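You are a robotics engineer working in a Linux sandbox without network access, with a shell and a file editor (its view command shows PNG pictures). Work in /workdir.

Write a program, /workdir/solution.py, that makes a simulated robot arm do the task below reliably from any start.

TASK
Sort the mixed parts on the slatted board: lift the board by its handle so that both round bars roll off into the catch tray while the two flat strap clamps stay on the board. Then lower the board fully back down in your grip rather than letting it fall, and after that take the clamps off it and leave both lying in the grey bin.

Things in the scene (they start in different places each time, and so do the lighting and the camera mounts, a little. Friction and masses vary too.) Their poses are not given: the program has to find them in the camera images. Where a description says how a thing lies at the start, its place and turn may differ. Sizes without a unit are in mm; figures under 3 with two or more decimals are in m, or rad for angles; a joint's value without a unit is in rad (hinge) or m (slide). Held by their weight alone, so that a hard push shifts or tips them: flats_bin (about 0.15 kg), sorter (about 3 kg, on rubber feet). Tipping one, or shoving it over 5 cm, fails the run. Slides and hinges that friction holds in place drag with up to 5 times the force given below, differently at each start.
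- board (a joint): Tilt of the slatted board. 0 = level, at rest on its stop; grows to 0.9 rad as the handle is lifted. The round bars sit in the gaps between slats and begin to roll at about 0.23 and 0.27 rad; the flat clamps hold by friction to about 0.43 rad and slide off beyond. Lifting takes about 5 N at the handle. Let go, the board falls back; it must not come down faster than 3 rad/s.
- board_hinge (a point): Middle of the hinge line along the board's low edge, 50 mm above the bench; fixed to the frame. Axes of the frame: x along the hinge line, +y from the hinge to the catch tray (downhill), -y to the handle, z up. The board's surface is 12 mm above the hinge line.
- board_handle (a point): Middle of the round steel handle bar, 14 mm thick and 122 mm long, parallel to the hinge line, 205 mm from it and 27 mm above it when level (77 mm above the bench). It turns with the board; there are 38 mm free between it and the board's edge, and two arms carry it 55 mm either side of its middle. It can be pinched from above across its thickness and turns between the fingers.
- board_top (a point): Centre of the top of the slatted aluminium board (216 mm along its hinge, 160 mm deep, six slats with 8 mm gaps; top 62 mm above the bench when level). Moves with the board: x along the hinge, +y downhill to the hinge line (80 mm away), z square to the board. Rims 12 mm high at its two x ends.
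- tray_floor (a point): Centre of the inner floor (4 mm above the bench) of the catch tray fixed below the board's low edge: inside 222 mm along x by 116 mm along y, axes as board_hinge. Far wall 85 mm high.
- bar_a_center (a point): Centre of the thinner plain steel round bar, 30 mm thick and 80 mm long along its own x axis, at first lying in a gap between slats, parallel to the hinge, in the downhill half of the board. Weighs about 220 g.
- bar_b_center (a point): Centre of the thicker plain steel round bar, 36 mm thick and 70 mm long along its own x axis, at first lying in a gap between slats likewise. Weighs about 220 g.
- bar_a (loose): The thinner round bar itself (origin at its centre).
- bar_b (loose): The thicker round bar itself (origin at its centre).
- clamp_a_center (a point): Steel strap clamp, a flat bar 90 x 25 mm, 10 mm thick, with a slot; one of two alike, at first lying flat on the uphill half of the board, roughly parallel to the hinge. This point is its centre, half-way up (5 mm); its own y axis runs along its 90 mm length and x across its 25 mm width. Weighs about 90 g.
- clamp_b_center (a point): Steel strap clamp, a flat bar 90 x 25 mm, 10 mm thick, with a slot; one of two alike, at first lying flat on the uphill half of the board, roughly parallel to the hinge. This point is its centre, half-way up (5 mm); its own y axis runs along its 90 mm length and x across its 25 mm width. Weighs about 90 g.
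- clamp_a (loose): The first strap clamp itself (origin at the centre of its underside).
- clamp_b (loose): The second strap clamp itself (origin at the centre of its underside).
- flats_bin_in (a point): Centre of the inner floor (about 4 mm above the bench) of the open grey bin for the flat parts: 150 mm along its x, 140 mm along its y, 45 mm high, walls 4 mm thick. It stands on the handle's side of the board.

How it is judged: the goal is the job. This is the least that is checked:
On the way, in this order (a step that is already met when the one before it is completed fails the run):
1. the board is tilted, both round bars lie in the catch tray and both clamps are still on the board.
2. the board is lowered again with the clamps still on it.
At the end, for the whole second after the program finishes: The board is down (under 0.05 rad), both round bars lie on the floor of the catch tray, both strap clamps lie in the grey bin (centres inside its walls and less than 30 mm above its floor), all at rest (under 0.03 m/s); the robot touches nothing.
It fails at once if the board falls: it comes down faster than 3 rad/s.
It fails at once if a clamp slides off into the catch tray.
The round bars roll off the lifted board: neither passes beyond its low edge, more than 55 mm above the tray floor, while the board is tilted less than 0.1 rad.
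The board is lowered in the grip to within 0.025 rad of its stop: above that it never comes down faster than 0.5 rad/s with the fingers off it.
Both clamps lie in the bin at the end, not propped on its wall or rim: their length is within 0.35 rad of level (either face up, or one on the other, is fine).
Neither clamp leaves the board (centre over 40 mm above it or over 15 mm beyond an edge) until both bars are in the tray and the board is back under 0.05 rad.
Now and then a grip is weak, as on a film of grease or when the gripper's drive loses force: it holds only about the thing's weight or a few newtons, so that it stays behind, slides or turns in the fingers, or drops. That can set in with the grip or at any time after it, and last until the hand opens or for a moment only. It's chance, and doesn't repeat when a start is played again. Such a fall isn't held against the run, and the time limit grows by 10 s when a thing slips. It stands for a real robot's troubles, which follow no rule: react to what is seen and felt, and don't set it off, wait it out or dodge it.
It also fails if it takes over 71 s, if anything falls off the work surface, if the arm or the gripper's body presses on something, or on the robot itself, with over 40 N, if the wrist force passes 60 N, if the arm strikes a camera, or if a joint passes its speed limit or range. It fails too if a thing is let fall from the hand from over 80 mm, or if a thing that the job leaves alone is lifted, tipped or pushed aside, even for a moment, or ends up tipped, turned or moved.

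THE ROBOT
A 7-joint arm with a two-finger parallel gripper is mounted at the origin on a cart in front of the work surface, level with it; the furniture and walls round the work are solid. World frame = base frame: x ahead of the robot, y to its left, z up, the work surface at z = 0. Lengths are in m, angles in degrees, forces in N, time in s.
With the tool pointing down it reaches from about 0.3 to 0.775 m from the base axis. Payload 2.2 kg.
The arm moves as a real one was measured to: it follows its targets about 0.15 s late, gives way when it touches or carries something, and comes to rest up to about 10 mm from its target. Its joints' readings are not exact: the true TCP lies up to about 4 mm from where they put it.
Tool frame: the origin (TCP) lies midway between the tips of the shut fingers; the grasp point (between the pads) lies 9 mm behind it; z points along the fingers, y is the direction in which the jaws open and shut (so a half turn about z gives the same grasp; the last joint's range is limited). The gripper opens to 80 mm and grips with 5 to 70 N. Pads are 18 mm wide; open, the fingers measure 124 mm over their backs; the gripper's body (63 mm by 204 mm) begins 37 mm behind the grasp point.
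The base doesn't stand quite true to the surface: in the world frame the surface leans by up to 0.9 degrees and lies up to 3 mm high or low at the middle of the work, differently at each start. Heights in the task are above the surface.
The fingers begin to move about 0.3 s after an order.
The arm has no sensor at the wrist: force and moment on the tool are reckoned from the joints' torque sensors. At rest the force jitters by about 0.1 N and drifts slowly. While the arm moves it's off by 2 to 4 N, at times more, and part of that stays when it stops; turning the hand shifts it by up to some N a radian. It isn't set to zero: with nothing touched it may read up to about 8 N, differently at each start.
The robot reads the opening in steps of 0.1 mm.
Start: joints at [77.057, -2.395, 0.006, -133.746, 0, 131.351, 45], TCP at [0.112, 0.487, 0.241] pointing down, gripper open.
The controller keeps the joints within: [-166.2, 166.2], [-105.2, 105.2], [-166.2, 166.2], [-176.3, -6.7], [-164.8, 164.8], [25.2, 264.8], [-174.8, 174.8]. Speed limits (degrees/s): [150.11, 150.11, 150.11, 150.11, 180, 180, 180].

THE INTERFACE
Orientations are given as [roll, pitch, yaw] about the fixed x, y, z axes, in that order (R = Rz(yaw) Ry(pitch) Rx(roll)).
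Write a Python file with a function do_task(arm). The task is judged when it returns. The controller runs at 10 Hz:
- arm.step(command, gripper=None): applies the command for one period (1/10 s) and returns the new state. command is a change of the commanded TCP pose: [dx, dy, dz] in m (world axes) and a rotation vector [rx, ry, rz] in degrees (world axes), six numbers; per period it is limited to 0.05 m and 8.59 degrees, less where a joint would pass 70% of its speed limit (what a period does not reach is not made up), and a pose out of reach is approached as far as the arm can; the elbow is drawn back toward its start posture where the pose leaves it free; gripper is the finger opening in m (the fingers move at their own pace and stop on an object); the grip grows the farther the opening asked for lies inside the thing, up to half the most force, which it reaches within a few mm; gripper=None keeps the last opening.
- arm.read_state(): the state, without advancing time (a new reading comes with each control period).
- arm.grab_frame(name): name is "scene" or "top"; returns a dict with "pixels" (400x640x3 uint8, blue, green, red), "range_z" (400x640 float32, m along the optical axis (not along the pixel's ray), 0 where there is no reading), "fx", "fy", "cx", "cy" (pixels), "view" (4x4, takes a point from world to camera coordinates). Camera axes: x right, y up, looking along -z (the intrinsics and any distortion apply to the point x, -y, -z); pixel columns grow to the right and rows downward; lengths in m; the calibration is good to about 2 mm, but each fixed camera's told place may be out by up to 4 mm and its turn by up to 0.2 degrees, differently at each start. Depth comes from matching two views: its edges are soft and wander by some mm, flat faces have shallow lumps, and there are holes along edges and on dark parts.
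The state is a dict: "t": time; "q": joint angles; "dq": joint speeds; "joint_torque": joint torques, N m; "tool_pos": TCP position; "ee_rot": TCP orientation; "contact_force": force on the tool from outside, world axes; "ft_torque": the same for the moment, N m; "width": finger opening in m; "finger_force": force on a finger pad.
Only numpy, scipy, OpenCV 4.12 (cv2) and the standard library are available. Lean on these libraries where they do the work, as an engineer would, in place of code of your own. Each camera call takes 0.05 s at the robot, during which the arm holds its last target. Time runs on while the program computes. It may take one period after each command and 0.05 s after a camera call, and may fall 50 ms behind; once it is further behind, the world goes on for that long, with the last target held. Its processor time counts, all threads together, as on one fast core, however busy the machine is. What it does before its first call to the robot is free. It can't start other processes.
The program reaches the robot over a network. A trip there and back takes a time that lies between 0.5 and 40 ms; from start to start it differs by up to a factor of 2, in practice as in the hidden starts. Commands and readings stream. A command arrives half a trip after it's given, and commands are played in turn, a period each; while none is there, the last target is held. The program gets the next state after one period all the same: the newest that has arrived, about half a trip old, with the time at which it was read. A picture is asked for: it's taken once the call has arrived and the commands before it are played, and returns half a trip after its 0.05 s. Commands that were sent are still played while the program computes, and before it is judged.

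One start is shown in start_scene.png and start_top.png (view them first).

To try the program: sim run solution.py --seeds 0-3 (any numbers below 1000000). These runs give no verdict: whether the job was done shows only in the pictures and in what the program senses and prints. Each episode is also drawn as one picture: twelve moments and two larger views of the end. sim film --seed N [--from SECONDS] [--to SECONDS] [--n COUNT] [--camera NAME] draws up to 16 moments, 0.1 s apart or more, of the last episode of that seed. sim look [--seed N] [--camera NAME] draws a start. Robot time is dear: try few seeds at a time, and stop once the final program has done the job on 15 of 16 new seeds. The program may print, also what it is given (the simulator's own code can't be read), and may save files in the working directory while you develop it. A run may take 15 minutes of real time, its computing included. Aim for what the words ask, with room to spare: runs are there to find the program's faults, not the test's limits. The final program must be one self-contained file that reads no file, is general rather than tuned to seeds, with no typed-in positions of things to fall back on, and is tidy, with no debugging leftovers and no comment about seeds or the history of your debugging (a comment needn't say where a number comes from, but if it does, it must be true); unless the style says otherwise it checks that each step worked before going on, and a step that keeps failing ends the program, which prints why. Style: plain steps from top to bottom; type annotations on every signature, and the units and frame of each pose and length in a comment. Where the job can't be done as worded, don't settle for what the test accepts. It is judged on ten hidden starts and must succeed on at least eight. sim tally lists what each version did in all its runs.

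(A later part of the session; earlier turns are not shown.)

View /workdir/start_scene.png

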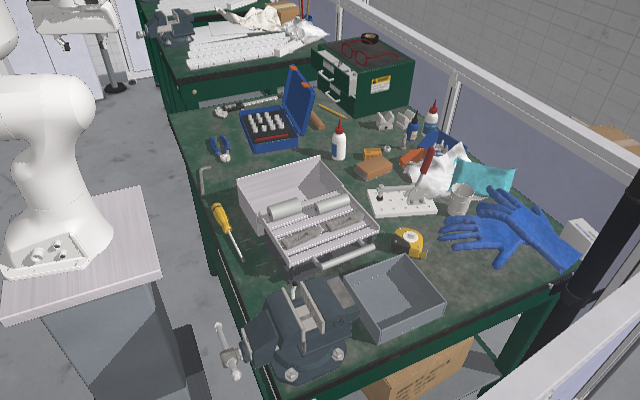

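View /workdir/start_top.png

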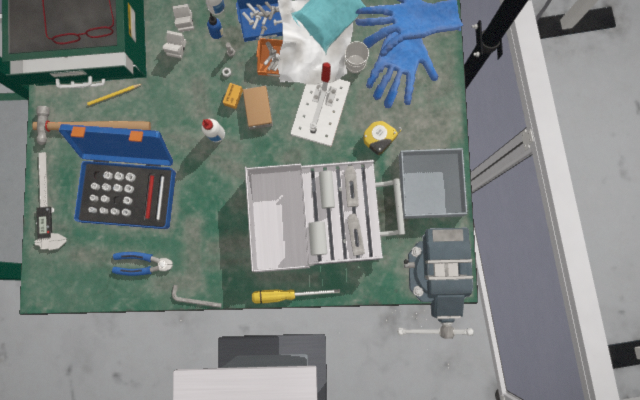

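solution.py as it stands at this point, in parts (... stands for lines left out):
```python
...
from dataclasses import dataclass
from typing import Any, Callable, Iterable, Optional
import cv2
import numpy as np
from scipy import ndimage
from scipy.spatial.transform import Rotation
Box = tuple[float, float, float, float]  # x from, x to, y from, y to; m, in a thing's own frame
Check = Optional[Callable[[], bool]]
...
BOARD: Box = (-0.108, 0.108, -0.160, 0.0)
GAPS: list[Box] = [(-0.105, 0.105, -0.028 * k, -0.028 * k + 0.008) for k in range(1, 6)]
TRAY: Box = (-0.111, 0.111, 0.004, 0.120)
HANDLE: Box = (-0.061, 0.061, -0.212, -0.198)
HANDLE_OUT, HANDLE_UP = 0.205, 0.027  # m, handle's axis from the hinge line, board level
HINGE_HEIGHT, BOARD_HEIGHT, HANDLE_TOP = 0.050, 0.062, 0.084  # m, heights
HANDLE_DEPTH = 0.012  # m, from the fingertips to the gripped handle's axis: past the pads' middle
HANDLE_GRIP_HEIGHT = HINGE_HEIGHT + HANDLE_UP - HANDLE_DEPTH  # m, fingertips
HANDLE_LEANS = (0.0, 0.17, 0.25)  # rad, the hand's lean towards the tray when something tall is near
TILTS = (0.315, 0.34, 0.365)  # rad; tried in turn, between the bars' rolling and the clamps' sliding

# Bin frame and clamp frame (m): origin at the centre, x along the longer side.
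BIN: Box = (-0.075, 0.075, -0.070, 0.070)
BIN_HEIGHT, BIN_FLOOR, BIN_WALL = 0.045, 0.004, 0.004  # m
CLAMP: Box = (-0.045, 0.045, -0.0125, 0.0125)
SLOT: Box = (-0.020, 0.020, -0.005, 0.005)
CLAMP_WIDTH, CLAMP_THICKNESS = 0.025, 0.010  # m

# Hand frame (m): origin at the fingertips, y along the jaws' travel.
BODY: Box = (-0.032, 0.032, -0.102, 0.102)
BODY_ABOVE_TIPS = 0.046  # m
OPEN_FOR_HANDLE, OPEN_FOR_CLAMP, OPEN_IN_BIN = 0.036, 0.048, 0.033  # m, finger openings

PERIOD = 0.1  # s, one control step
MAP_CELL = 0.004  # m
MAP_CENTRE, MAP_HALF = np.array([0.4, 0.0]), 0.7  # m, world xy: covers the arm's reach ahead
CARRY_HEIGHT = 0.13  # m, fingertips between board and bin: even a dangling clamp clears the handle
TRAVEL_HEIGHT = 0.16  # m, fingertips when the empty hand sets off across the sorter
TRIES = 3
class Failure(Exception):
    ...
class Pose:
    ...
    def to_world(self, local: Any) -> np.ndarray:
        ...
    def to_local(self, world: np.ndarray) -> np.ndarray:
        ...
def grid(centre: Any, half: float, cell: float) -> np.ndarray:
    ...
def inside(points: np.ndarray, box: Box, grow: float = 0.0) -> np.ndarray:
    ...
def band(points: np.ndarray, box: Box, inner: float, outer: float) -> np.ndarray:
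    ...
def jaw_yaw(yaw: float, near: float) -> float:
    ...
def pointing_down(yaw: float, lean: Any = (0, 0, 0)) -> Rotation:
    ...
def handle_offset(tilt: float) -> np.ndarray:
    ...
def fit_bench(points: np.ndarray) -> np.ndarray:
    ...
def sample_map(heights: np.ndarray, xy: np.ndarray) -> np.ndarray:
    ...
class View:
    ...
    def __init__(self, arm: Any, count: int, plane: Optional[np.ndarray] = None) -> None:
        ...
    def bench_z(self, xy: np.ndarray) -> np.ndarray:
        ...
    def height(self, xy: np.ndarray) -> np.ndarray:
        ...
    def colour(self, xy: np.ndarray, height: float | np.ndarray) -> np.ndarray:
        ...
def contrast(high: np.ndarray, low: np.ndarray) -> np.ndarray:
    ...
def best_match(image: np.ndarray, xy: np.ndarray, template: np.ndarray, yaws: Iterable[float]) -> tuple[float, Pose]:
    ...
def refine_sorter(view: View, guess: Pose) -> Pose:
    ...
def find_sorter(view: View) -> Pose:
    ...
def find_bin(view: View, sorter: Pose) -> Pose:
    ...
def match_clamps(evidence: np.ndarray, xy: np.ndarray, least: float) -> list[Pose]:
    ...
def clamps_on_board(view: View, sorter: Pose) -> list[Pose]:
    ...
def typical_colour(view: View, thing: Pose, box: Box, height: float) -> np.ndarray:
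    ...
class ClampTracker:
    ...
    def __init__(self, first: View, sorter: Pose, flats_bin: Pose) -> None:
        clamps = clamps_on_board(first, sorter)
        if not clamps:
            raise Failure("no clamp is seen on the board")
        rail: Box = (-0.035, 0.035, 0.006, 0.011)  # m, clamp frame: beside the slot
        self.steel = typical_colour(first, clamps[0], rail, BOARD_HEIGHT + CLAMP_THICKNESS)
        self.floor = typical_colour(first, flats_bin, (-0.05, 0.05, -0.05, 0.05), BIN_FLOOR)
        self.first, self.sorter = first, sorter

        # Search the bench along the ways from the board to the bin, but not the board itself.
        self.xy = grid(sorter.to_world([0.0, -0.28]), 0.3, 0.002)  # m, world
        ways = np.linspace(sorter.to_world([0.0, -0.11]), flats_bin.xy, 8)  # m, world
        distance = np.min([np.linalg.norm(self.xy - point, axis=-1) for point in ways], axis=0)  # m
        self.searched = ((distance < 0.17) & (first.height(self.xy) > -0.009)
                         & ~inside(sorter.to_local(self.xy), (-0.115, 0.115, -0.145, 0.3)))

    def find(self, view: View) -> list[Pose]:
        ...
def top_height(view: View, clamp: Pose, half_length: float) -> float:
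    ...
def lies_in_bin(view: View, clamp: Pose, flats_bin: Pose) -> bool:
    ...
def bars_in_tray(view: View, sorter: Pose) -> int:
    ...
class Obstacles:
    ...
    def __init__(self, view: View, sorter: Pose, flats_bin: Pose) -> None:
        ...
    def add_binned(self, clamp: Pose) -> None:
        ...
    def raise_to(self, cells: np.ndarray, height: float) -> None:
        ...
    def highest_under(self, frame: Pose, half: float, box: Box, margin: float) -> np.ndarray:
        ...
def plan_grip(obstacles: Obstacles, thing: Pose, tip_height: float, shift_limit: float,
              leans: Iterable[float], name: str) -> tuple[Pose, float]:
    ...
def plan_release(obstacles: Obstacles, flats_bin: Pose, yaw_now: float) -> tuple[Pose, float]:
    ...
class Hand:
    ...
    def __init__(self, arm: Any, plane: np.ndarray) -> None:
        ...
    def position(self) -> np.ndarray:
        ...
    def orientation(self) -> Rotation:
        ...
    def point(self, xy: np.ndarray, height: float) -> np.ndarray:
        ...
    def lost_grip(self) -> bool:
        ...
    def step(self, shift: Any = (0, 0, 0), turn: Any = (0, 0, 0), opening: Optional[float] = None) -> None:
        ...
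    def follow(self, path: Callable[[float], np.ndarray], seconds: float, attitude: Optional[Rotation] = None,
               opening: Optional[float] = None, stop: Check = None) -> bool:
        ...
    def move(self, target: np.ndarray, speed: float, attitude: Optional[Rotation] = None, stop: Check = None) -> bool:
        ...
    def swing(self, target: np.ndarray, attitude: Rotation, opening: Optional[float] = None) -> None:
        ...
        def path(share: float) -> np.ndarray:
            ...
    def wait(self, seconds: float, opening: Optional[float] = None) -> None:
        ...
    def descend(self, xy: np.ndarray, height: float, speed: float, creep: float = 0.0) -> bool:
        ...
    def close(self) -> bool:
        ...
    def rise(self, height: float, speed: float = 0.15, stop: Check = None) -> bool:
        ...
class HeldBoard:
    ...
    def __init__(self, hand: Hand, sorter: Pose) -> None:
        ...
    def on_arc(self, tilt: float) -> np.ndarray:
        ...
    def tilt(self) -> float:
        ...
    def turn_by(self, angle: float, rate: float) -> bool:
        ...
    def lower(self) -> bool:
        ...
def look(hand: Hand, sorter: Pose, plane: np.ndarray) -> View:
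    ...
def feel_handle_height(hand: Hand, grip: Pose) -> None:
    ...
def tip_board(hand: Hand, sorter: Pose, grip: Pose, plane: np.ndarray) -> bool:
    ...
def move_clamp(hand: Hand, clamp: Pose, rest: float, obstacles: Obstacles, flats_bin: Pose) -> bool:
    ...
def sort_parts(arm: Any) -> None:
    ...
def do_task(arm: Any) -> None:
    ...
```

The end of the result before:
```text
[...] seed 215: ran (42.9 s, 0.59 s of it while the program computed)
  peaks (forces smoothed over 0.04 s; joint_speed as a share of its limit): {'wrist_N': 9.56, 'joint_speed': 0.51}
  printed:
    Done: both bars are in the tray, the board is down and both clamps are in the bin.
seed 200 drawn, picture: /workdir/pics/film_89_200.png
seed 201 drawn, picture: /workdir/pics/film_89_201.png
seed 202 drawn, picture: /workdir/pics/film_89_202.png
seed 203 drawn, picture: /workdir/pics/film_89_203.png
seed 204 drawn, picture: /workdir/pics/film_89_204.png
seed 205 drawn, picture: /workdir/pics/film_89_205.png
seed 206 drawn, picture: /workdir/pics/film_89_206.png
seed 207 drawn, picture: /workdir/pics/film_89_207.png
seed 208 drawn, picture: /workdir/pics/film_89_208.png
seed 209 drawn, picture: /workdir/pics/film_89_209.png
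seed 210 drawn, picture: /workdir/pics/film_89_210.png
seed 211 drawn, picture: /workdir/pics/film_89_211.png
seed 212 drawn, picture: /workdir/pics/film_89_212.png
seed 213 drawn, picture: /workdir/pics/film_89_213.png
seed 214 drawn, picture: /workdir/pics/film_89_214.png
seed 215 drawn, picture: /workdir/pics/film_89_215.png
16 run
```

```bash
cd /workdir; python3 -c "
import cv2,numpy as np
o=[]
for s in range(200,216):
    im=cv2.imread(f'pics/film_89_{s}.png')[780:1060,130:500].copy();im=cv2.resize(im,None,fx=1.3,fy=1.3);cv2.putText(im,str(s),(5,20),0,.7,(0,255,255),2);o.append(im)
cv2.imwrite('m.png',np.vstack([np.hstack(o[i:i+4]) for i in range(0,16,4)]))
cv2.imwrite('m2.png',np.vstack([cv2.imread(f'pics/film_89_{s}.png')[225:675] for s in (202,204,207,209)]))"
```

View /workdir/m.png

View /workdir/m2.png

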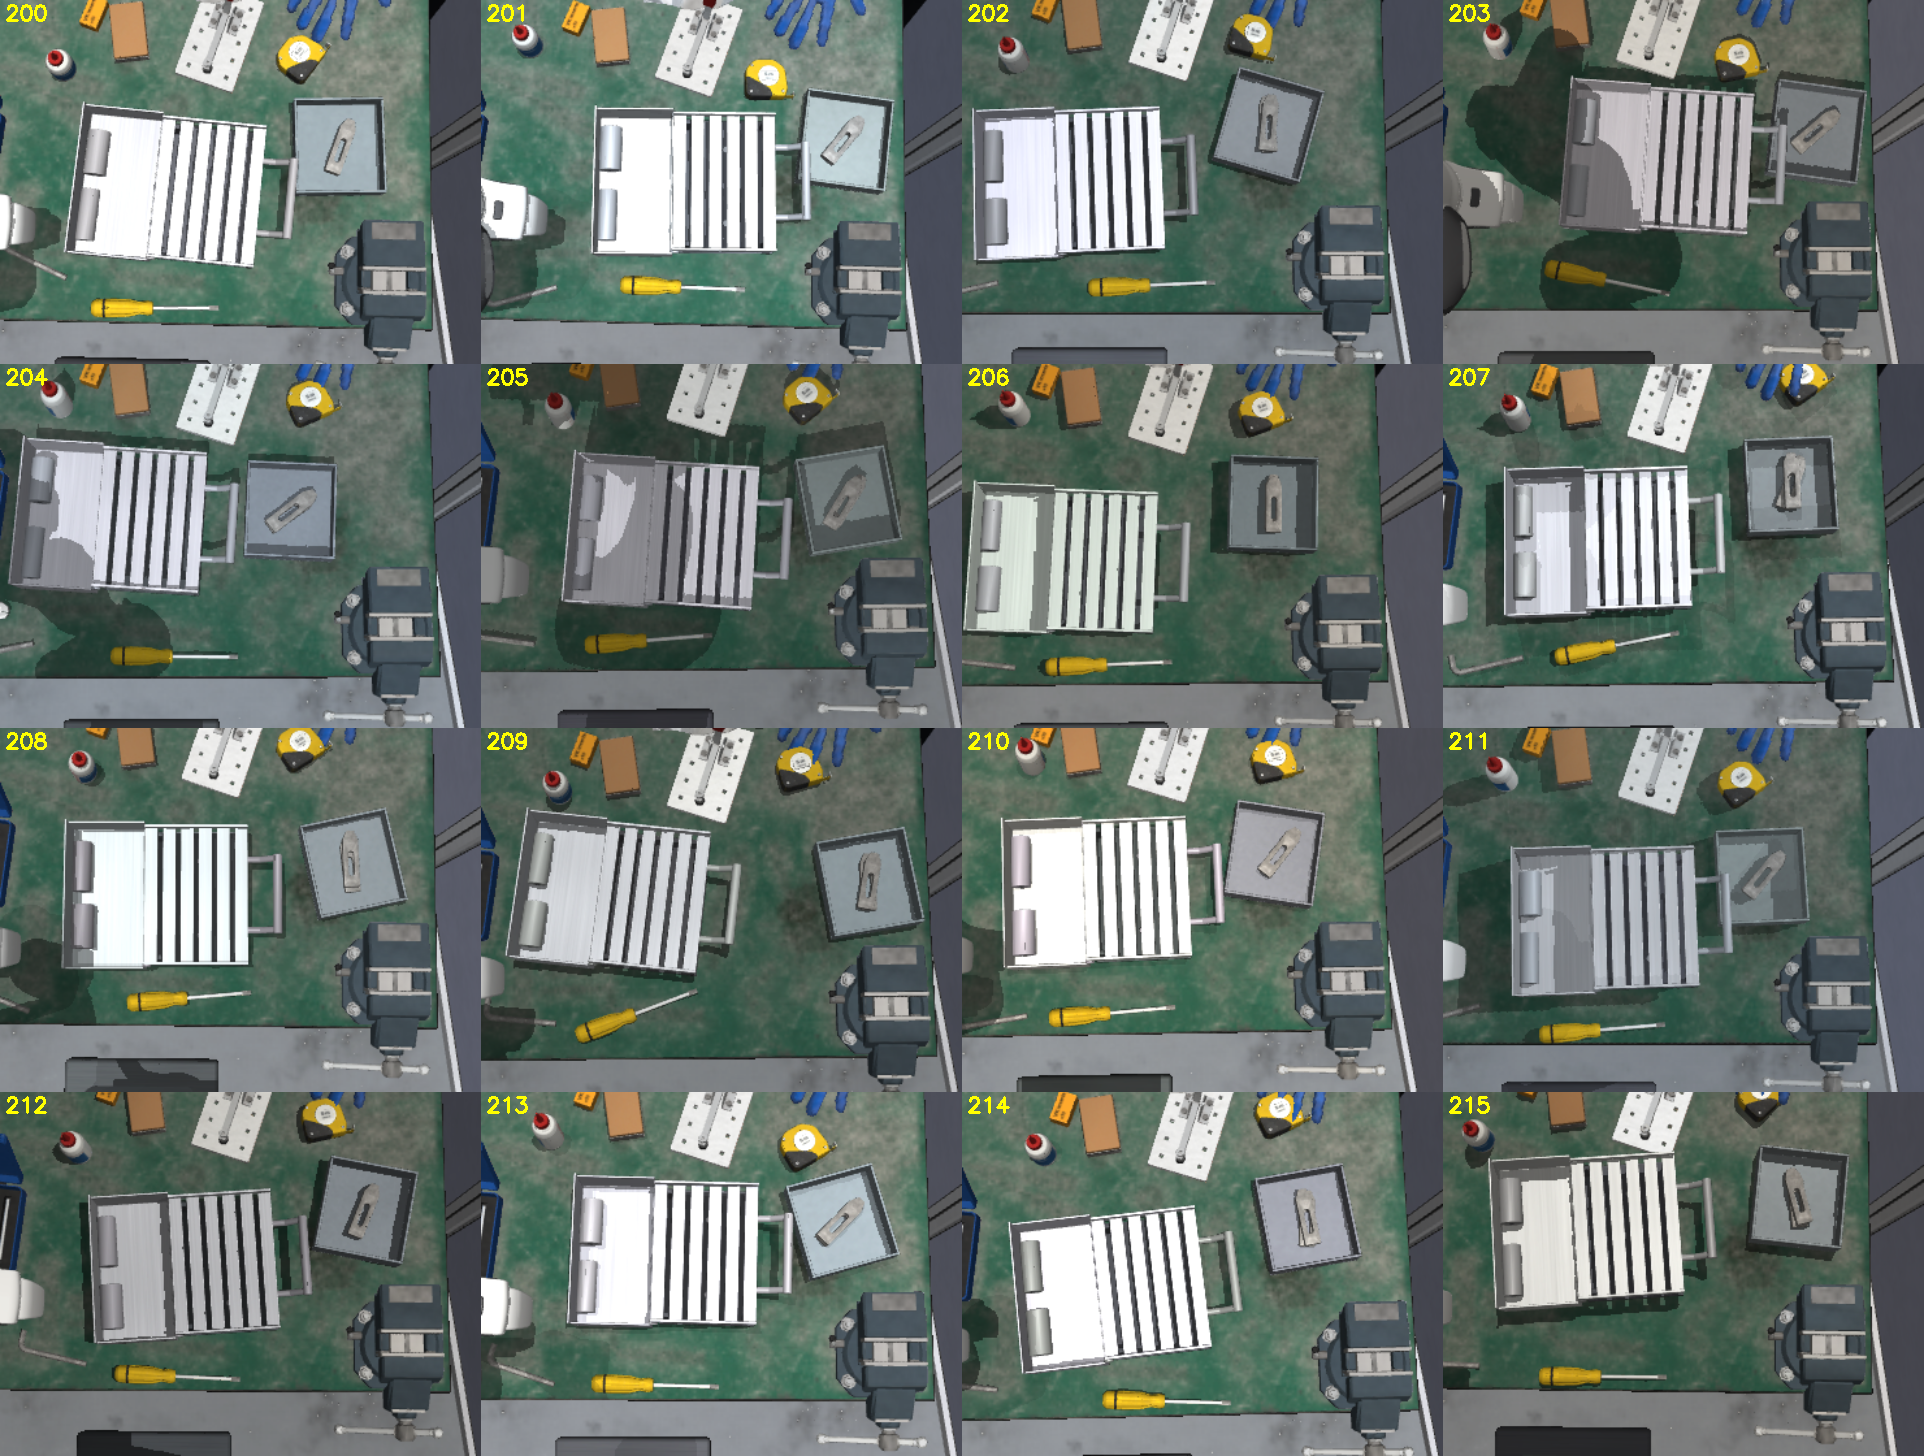

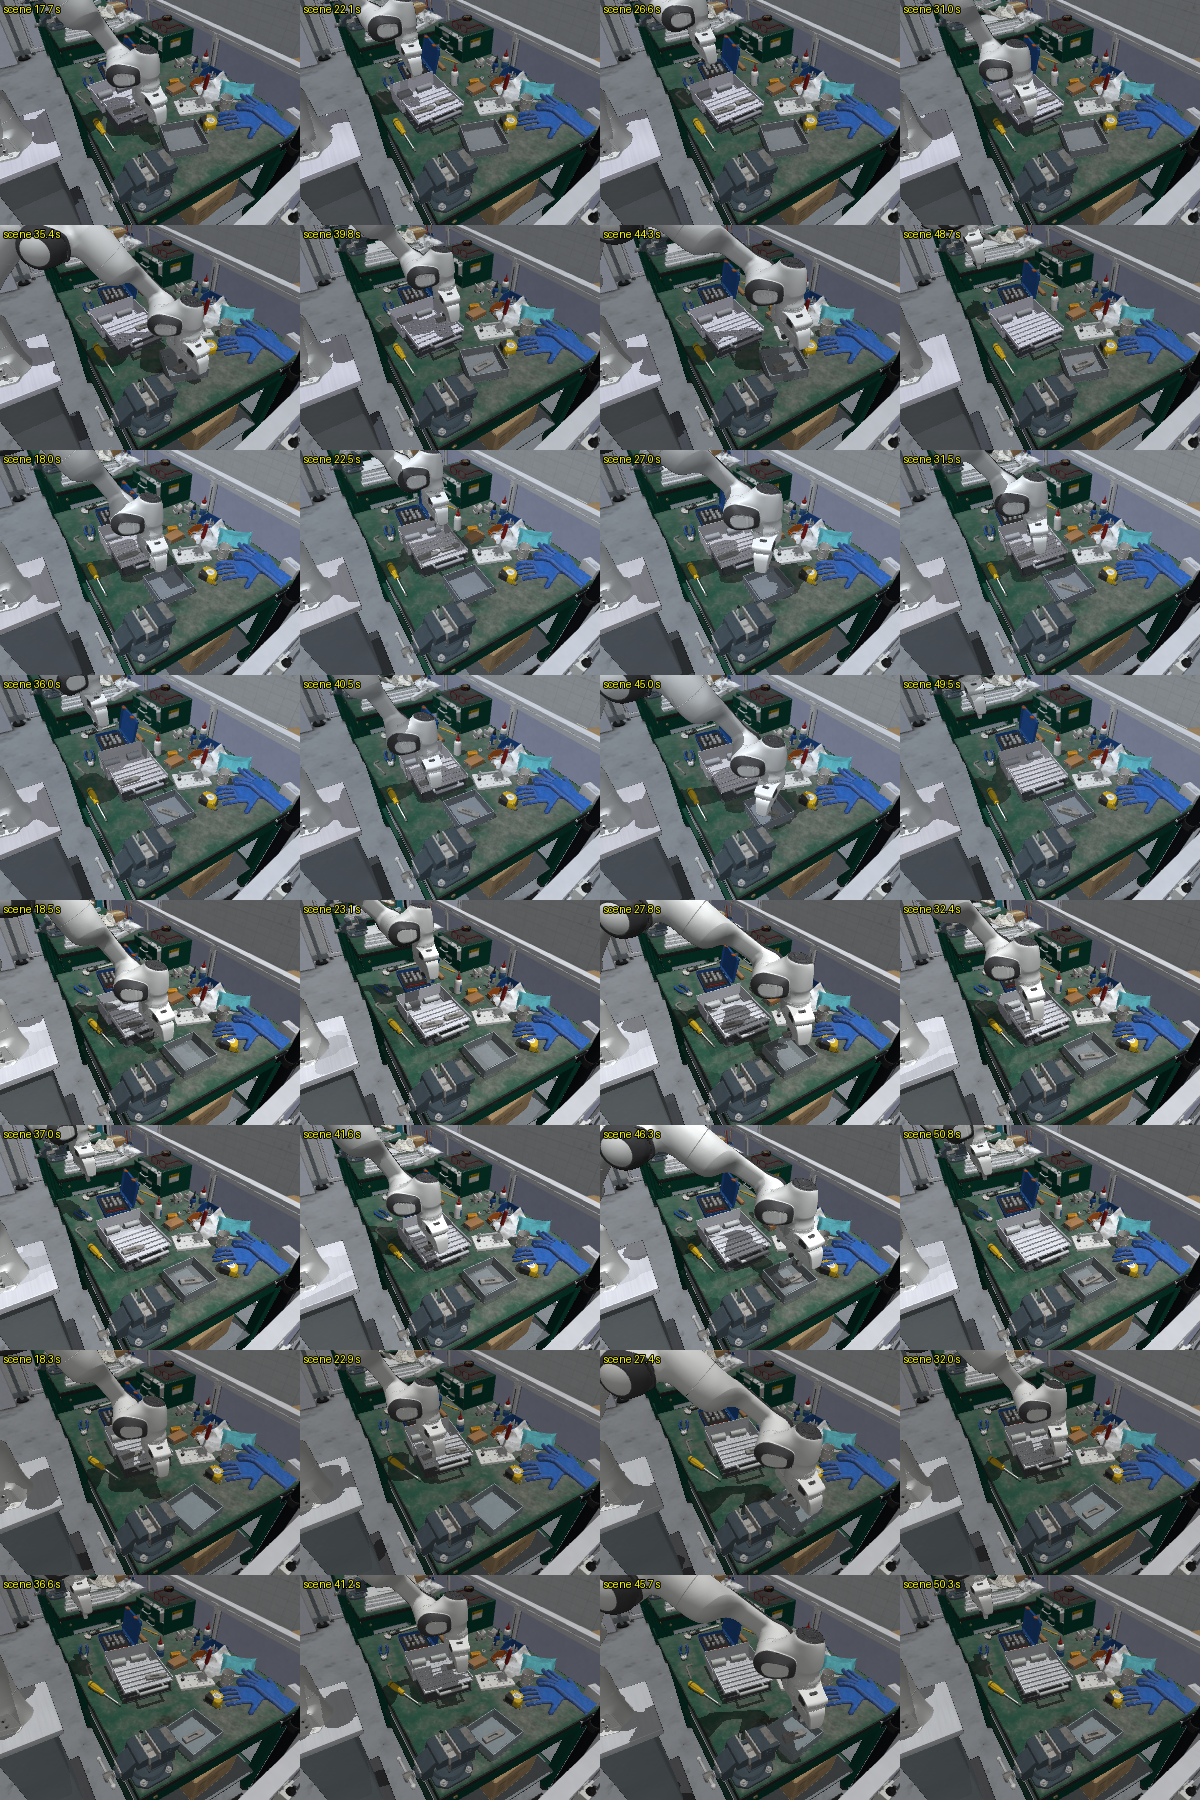

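```bash
cd /workdir; sed -i 's/^CLAMP_WIDTH, CLAMP_THICKNESS = 0.025, 0.010  # m/CLAMP_THICKNESS = 0.010  # m/; s/self.first, self.sorter = first, sorter/self.first = first/' solution.py; grep -n -e CLAMP_WIDTH -e self.sorter -e DEV solution.py; sim run solution.py --seeds 202,204,207,209 | grep -v drawn; sim tally | tail -30; rm -f i[ABC].py dev.py ed*.py v*.py t[0-9].py per.py lg.py grab.* wrap.txt inj.txt m*.png; rm -rf data __pycache__; ls
```

```text
seed 202: ran (42.14 s, 0.57 s of it while the program computed)
  peaks (forces smoothed over 0.04 s; joint_speed as a share of its limit): {'wrist_N': 9.65, 'joint_speed': 0.51}
  printed:
    Done: both bars are in the tray, the board is down and both clamps are in the bin.
seed 204: ran (43.13 s, 0.57 s of it while the program computed)
  peaks (forces smoothed over 0.04 s; joint_speed as a share of its limit): {'wrist_N': 10.24, 'joint_speed': 0.31}
  printed:
    Done: both bars are in the tray, the board is down and both clamps are in the bin.
seed 207: ran (44.3 s, 0.55 s of it while the program computed)
  peaks (forces smoothed over 0.04 s; joint_speed as a share of its limit): {'wrist_N': 11.0, 'joint_speed': 0.57}
  printed:
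    Done: both bars are in the tray, the board is down and both clamps are in the bin.
seed 209: ran (56.1 s, 0.91 s of it while the program computed)
  peaks (forces smoothed over 0.04 s; joint_speed as a share of its limit): {'wrist_N': 10.0, 'joint_speed': 0.41}
  printed:
    A clamp was missed or slipped.
    A clamp was missed or slipped.
    Done: both bars are in the tray, the board is down and both clamps are in the bin.
4 run
versions 1-2: 9 runs
version 3, dev.py: 5 runs, on seeds 1-4,7; peak wrist force 10 N, highest fall 44 mm, largest shift of a thing to be left alone 0 mm
version 4, iA.py: 1 runs, on seeds 5; peak wrist force 10 N, highest fall 36 mm, largest shift of a thing to be left alone 0 mm
version 5, iB.py: 3 runs, on seeds 1-2,6; peak wrist force 10 N, highest fall 94 mm, largest shift of a thing to be left alone 0 mm
version 6, iA.py: 1 runs, on seeds 8; peak wrist force 10 N, highest fall 36 mm, largest shift of a thing to be left alone 0 mm
version 7, iB.py: 2 runs, on seeds 2,9; peak wrist force 10 N, highest fall 51 mm, largest shift of a thing to be left alone 0 mm
version 8, iC.py: 2 runs, on seeds 1,10; peak wrist force 10 N, highest fall 106 mm, largest shift of a thing to be left alone 0 mm
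version 9, iA.py: 1 runs, on seeds 8; peak wrist force 18 N, highest fall 45 mm, largest shift of a thing to be left alone 0 mm
version 10, iC.py: 3 runs, on seeds 10-12; peak wrist force 10 N, highest fall 86 mm, largest shift of a thing to be left alone 0 mm
version 11, grab.py: 40 runs, on seeds 100-139; peak wrist force 0 N, highest fall 0 mm, largest shift of a thing to be left alone 0 mm
version 12, dev.py: 6 runs, on seeds 11,110,121,123,128,136; peak wrist force 12 N, highest fall 44 mm, largest shift of a thing to be left alone 0 mm
version 13, solution.py: 16 runs, on seeds 200-215; peak wrist force 11 N, highest fall 45 mm, largest shift of a thing to be left alone 0 mm
version 14, solution.py as it stands: 4 runs, on seeds 202,204,207,209; peak wrist force 11 N, highest fall 45 mm, largest shift of a thing to be left alone 0 mm
pics
solution.py
start_scene.png
start_top.png
```

```bash
cd /workdir; (cat solution.py; cat <<'E'
_s=Hand.step;_p=[None]
def _step(self,*a,**k):
    _s(self,*a,**k);s=self.state;cur=(round(s['width']*1e3),round(s['finger_force']/3))
    if s['t']>20 and cur!=_p[0] and (s['finger_force']>0 or _p[0][1]>0):print('%.1f'%s['t'],(s['tool_pos']*1e3).round(),'w%.1f f%.1f'%(s['width']*1e3,s['finger_force']))
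    _p[0]=cur
Hand.step=_step
E
) > dev.py; sim film --seed 209 --from 23 --to 42 --n 16; sim run dev.py --seeds 209; rm dev.py
```

```text
picture: /workdir/pics/part_0_209.png
seed 209: ran (43.65 s, 0.56 s of it while the program computed)
  peaks (forces smoothed over 0.04 s; joint_speed as a share of its limit): {'wrist_N': 10.0, 'joint_speed': 0.42}
  printed:
    24.2 [ 464. -109.   66.] w24.7 f35.0
    24.4 [ 465. -109.   66.] w24.8 f20.0
    24.5 [ 465. -109.   66.] w24.9 f10.7
    24.8 [ 468. -110.   74.] w24.7 f35.0
    29.2 [ 548. -432.   10.] w29.3 f0.0
    29.3 [ 547. -432.    8.] w32.5 f3.4
    29.4 [ 548. -432.    9.] w32.9 f0.6
    33.3 [ 564. -136.   66.] w34.0 f0.2
    33.4 [ 565. -135.   66.] w24.7 f35.0
    33.9 [ 566. -136.   68.] w24.7 f33.8
    37.9 [ 548. -432.   20.] w29.5 f0.0
    Done: both bars are in the tray, the board is down and both clamps are in the bin.
seed 209 drawn, picture: /workdir/pics/film_94_209.png
1 run
```

View /workdir/pics/part_0_209.png

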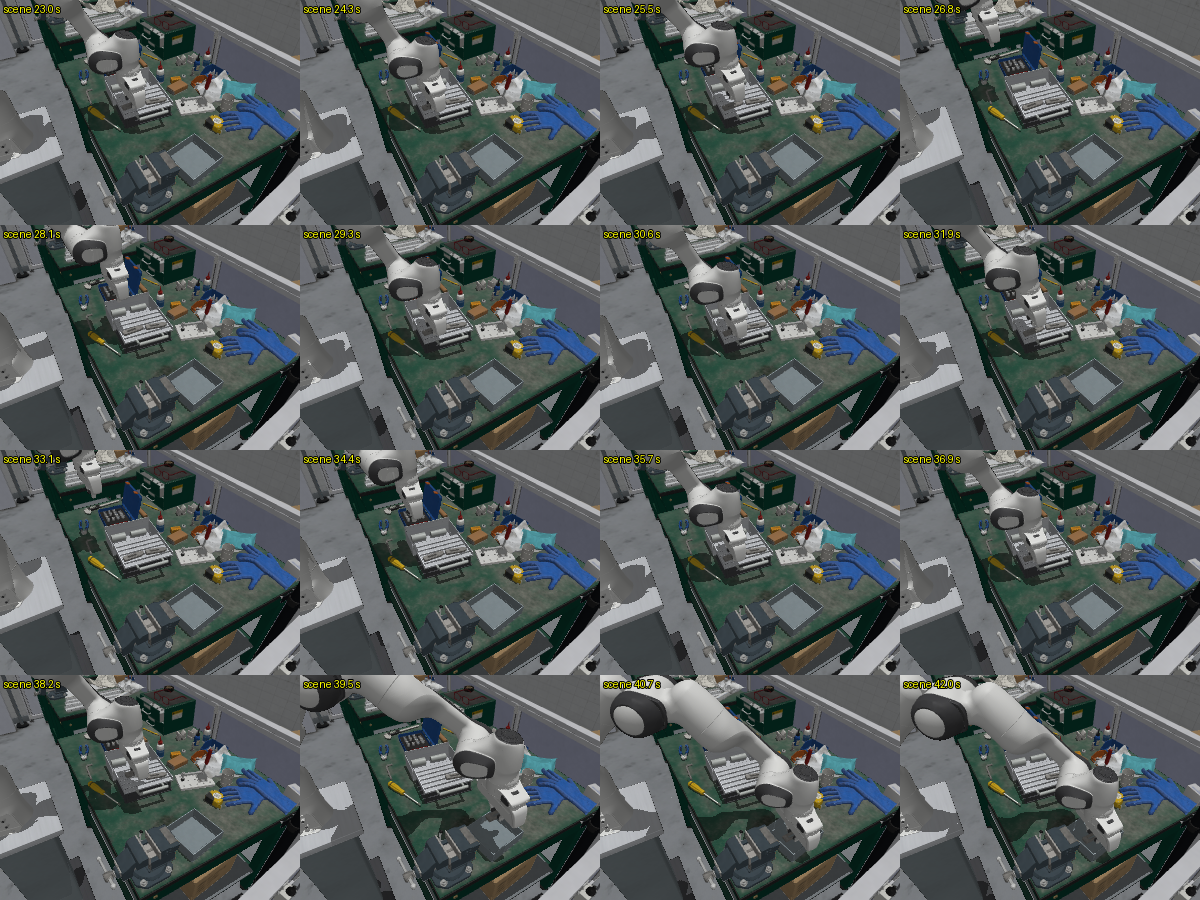

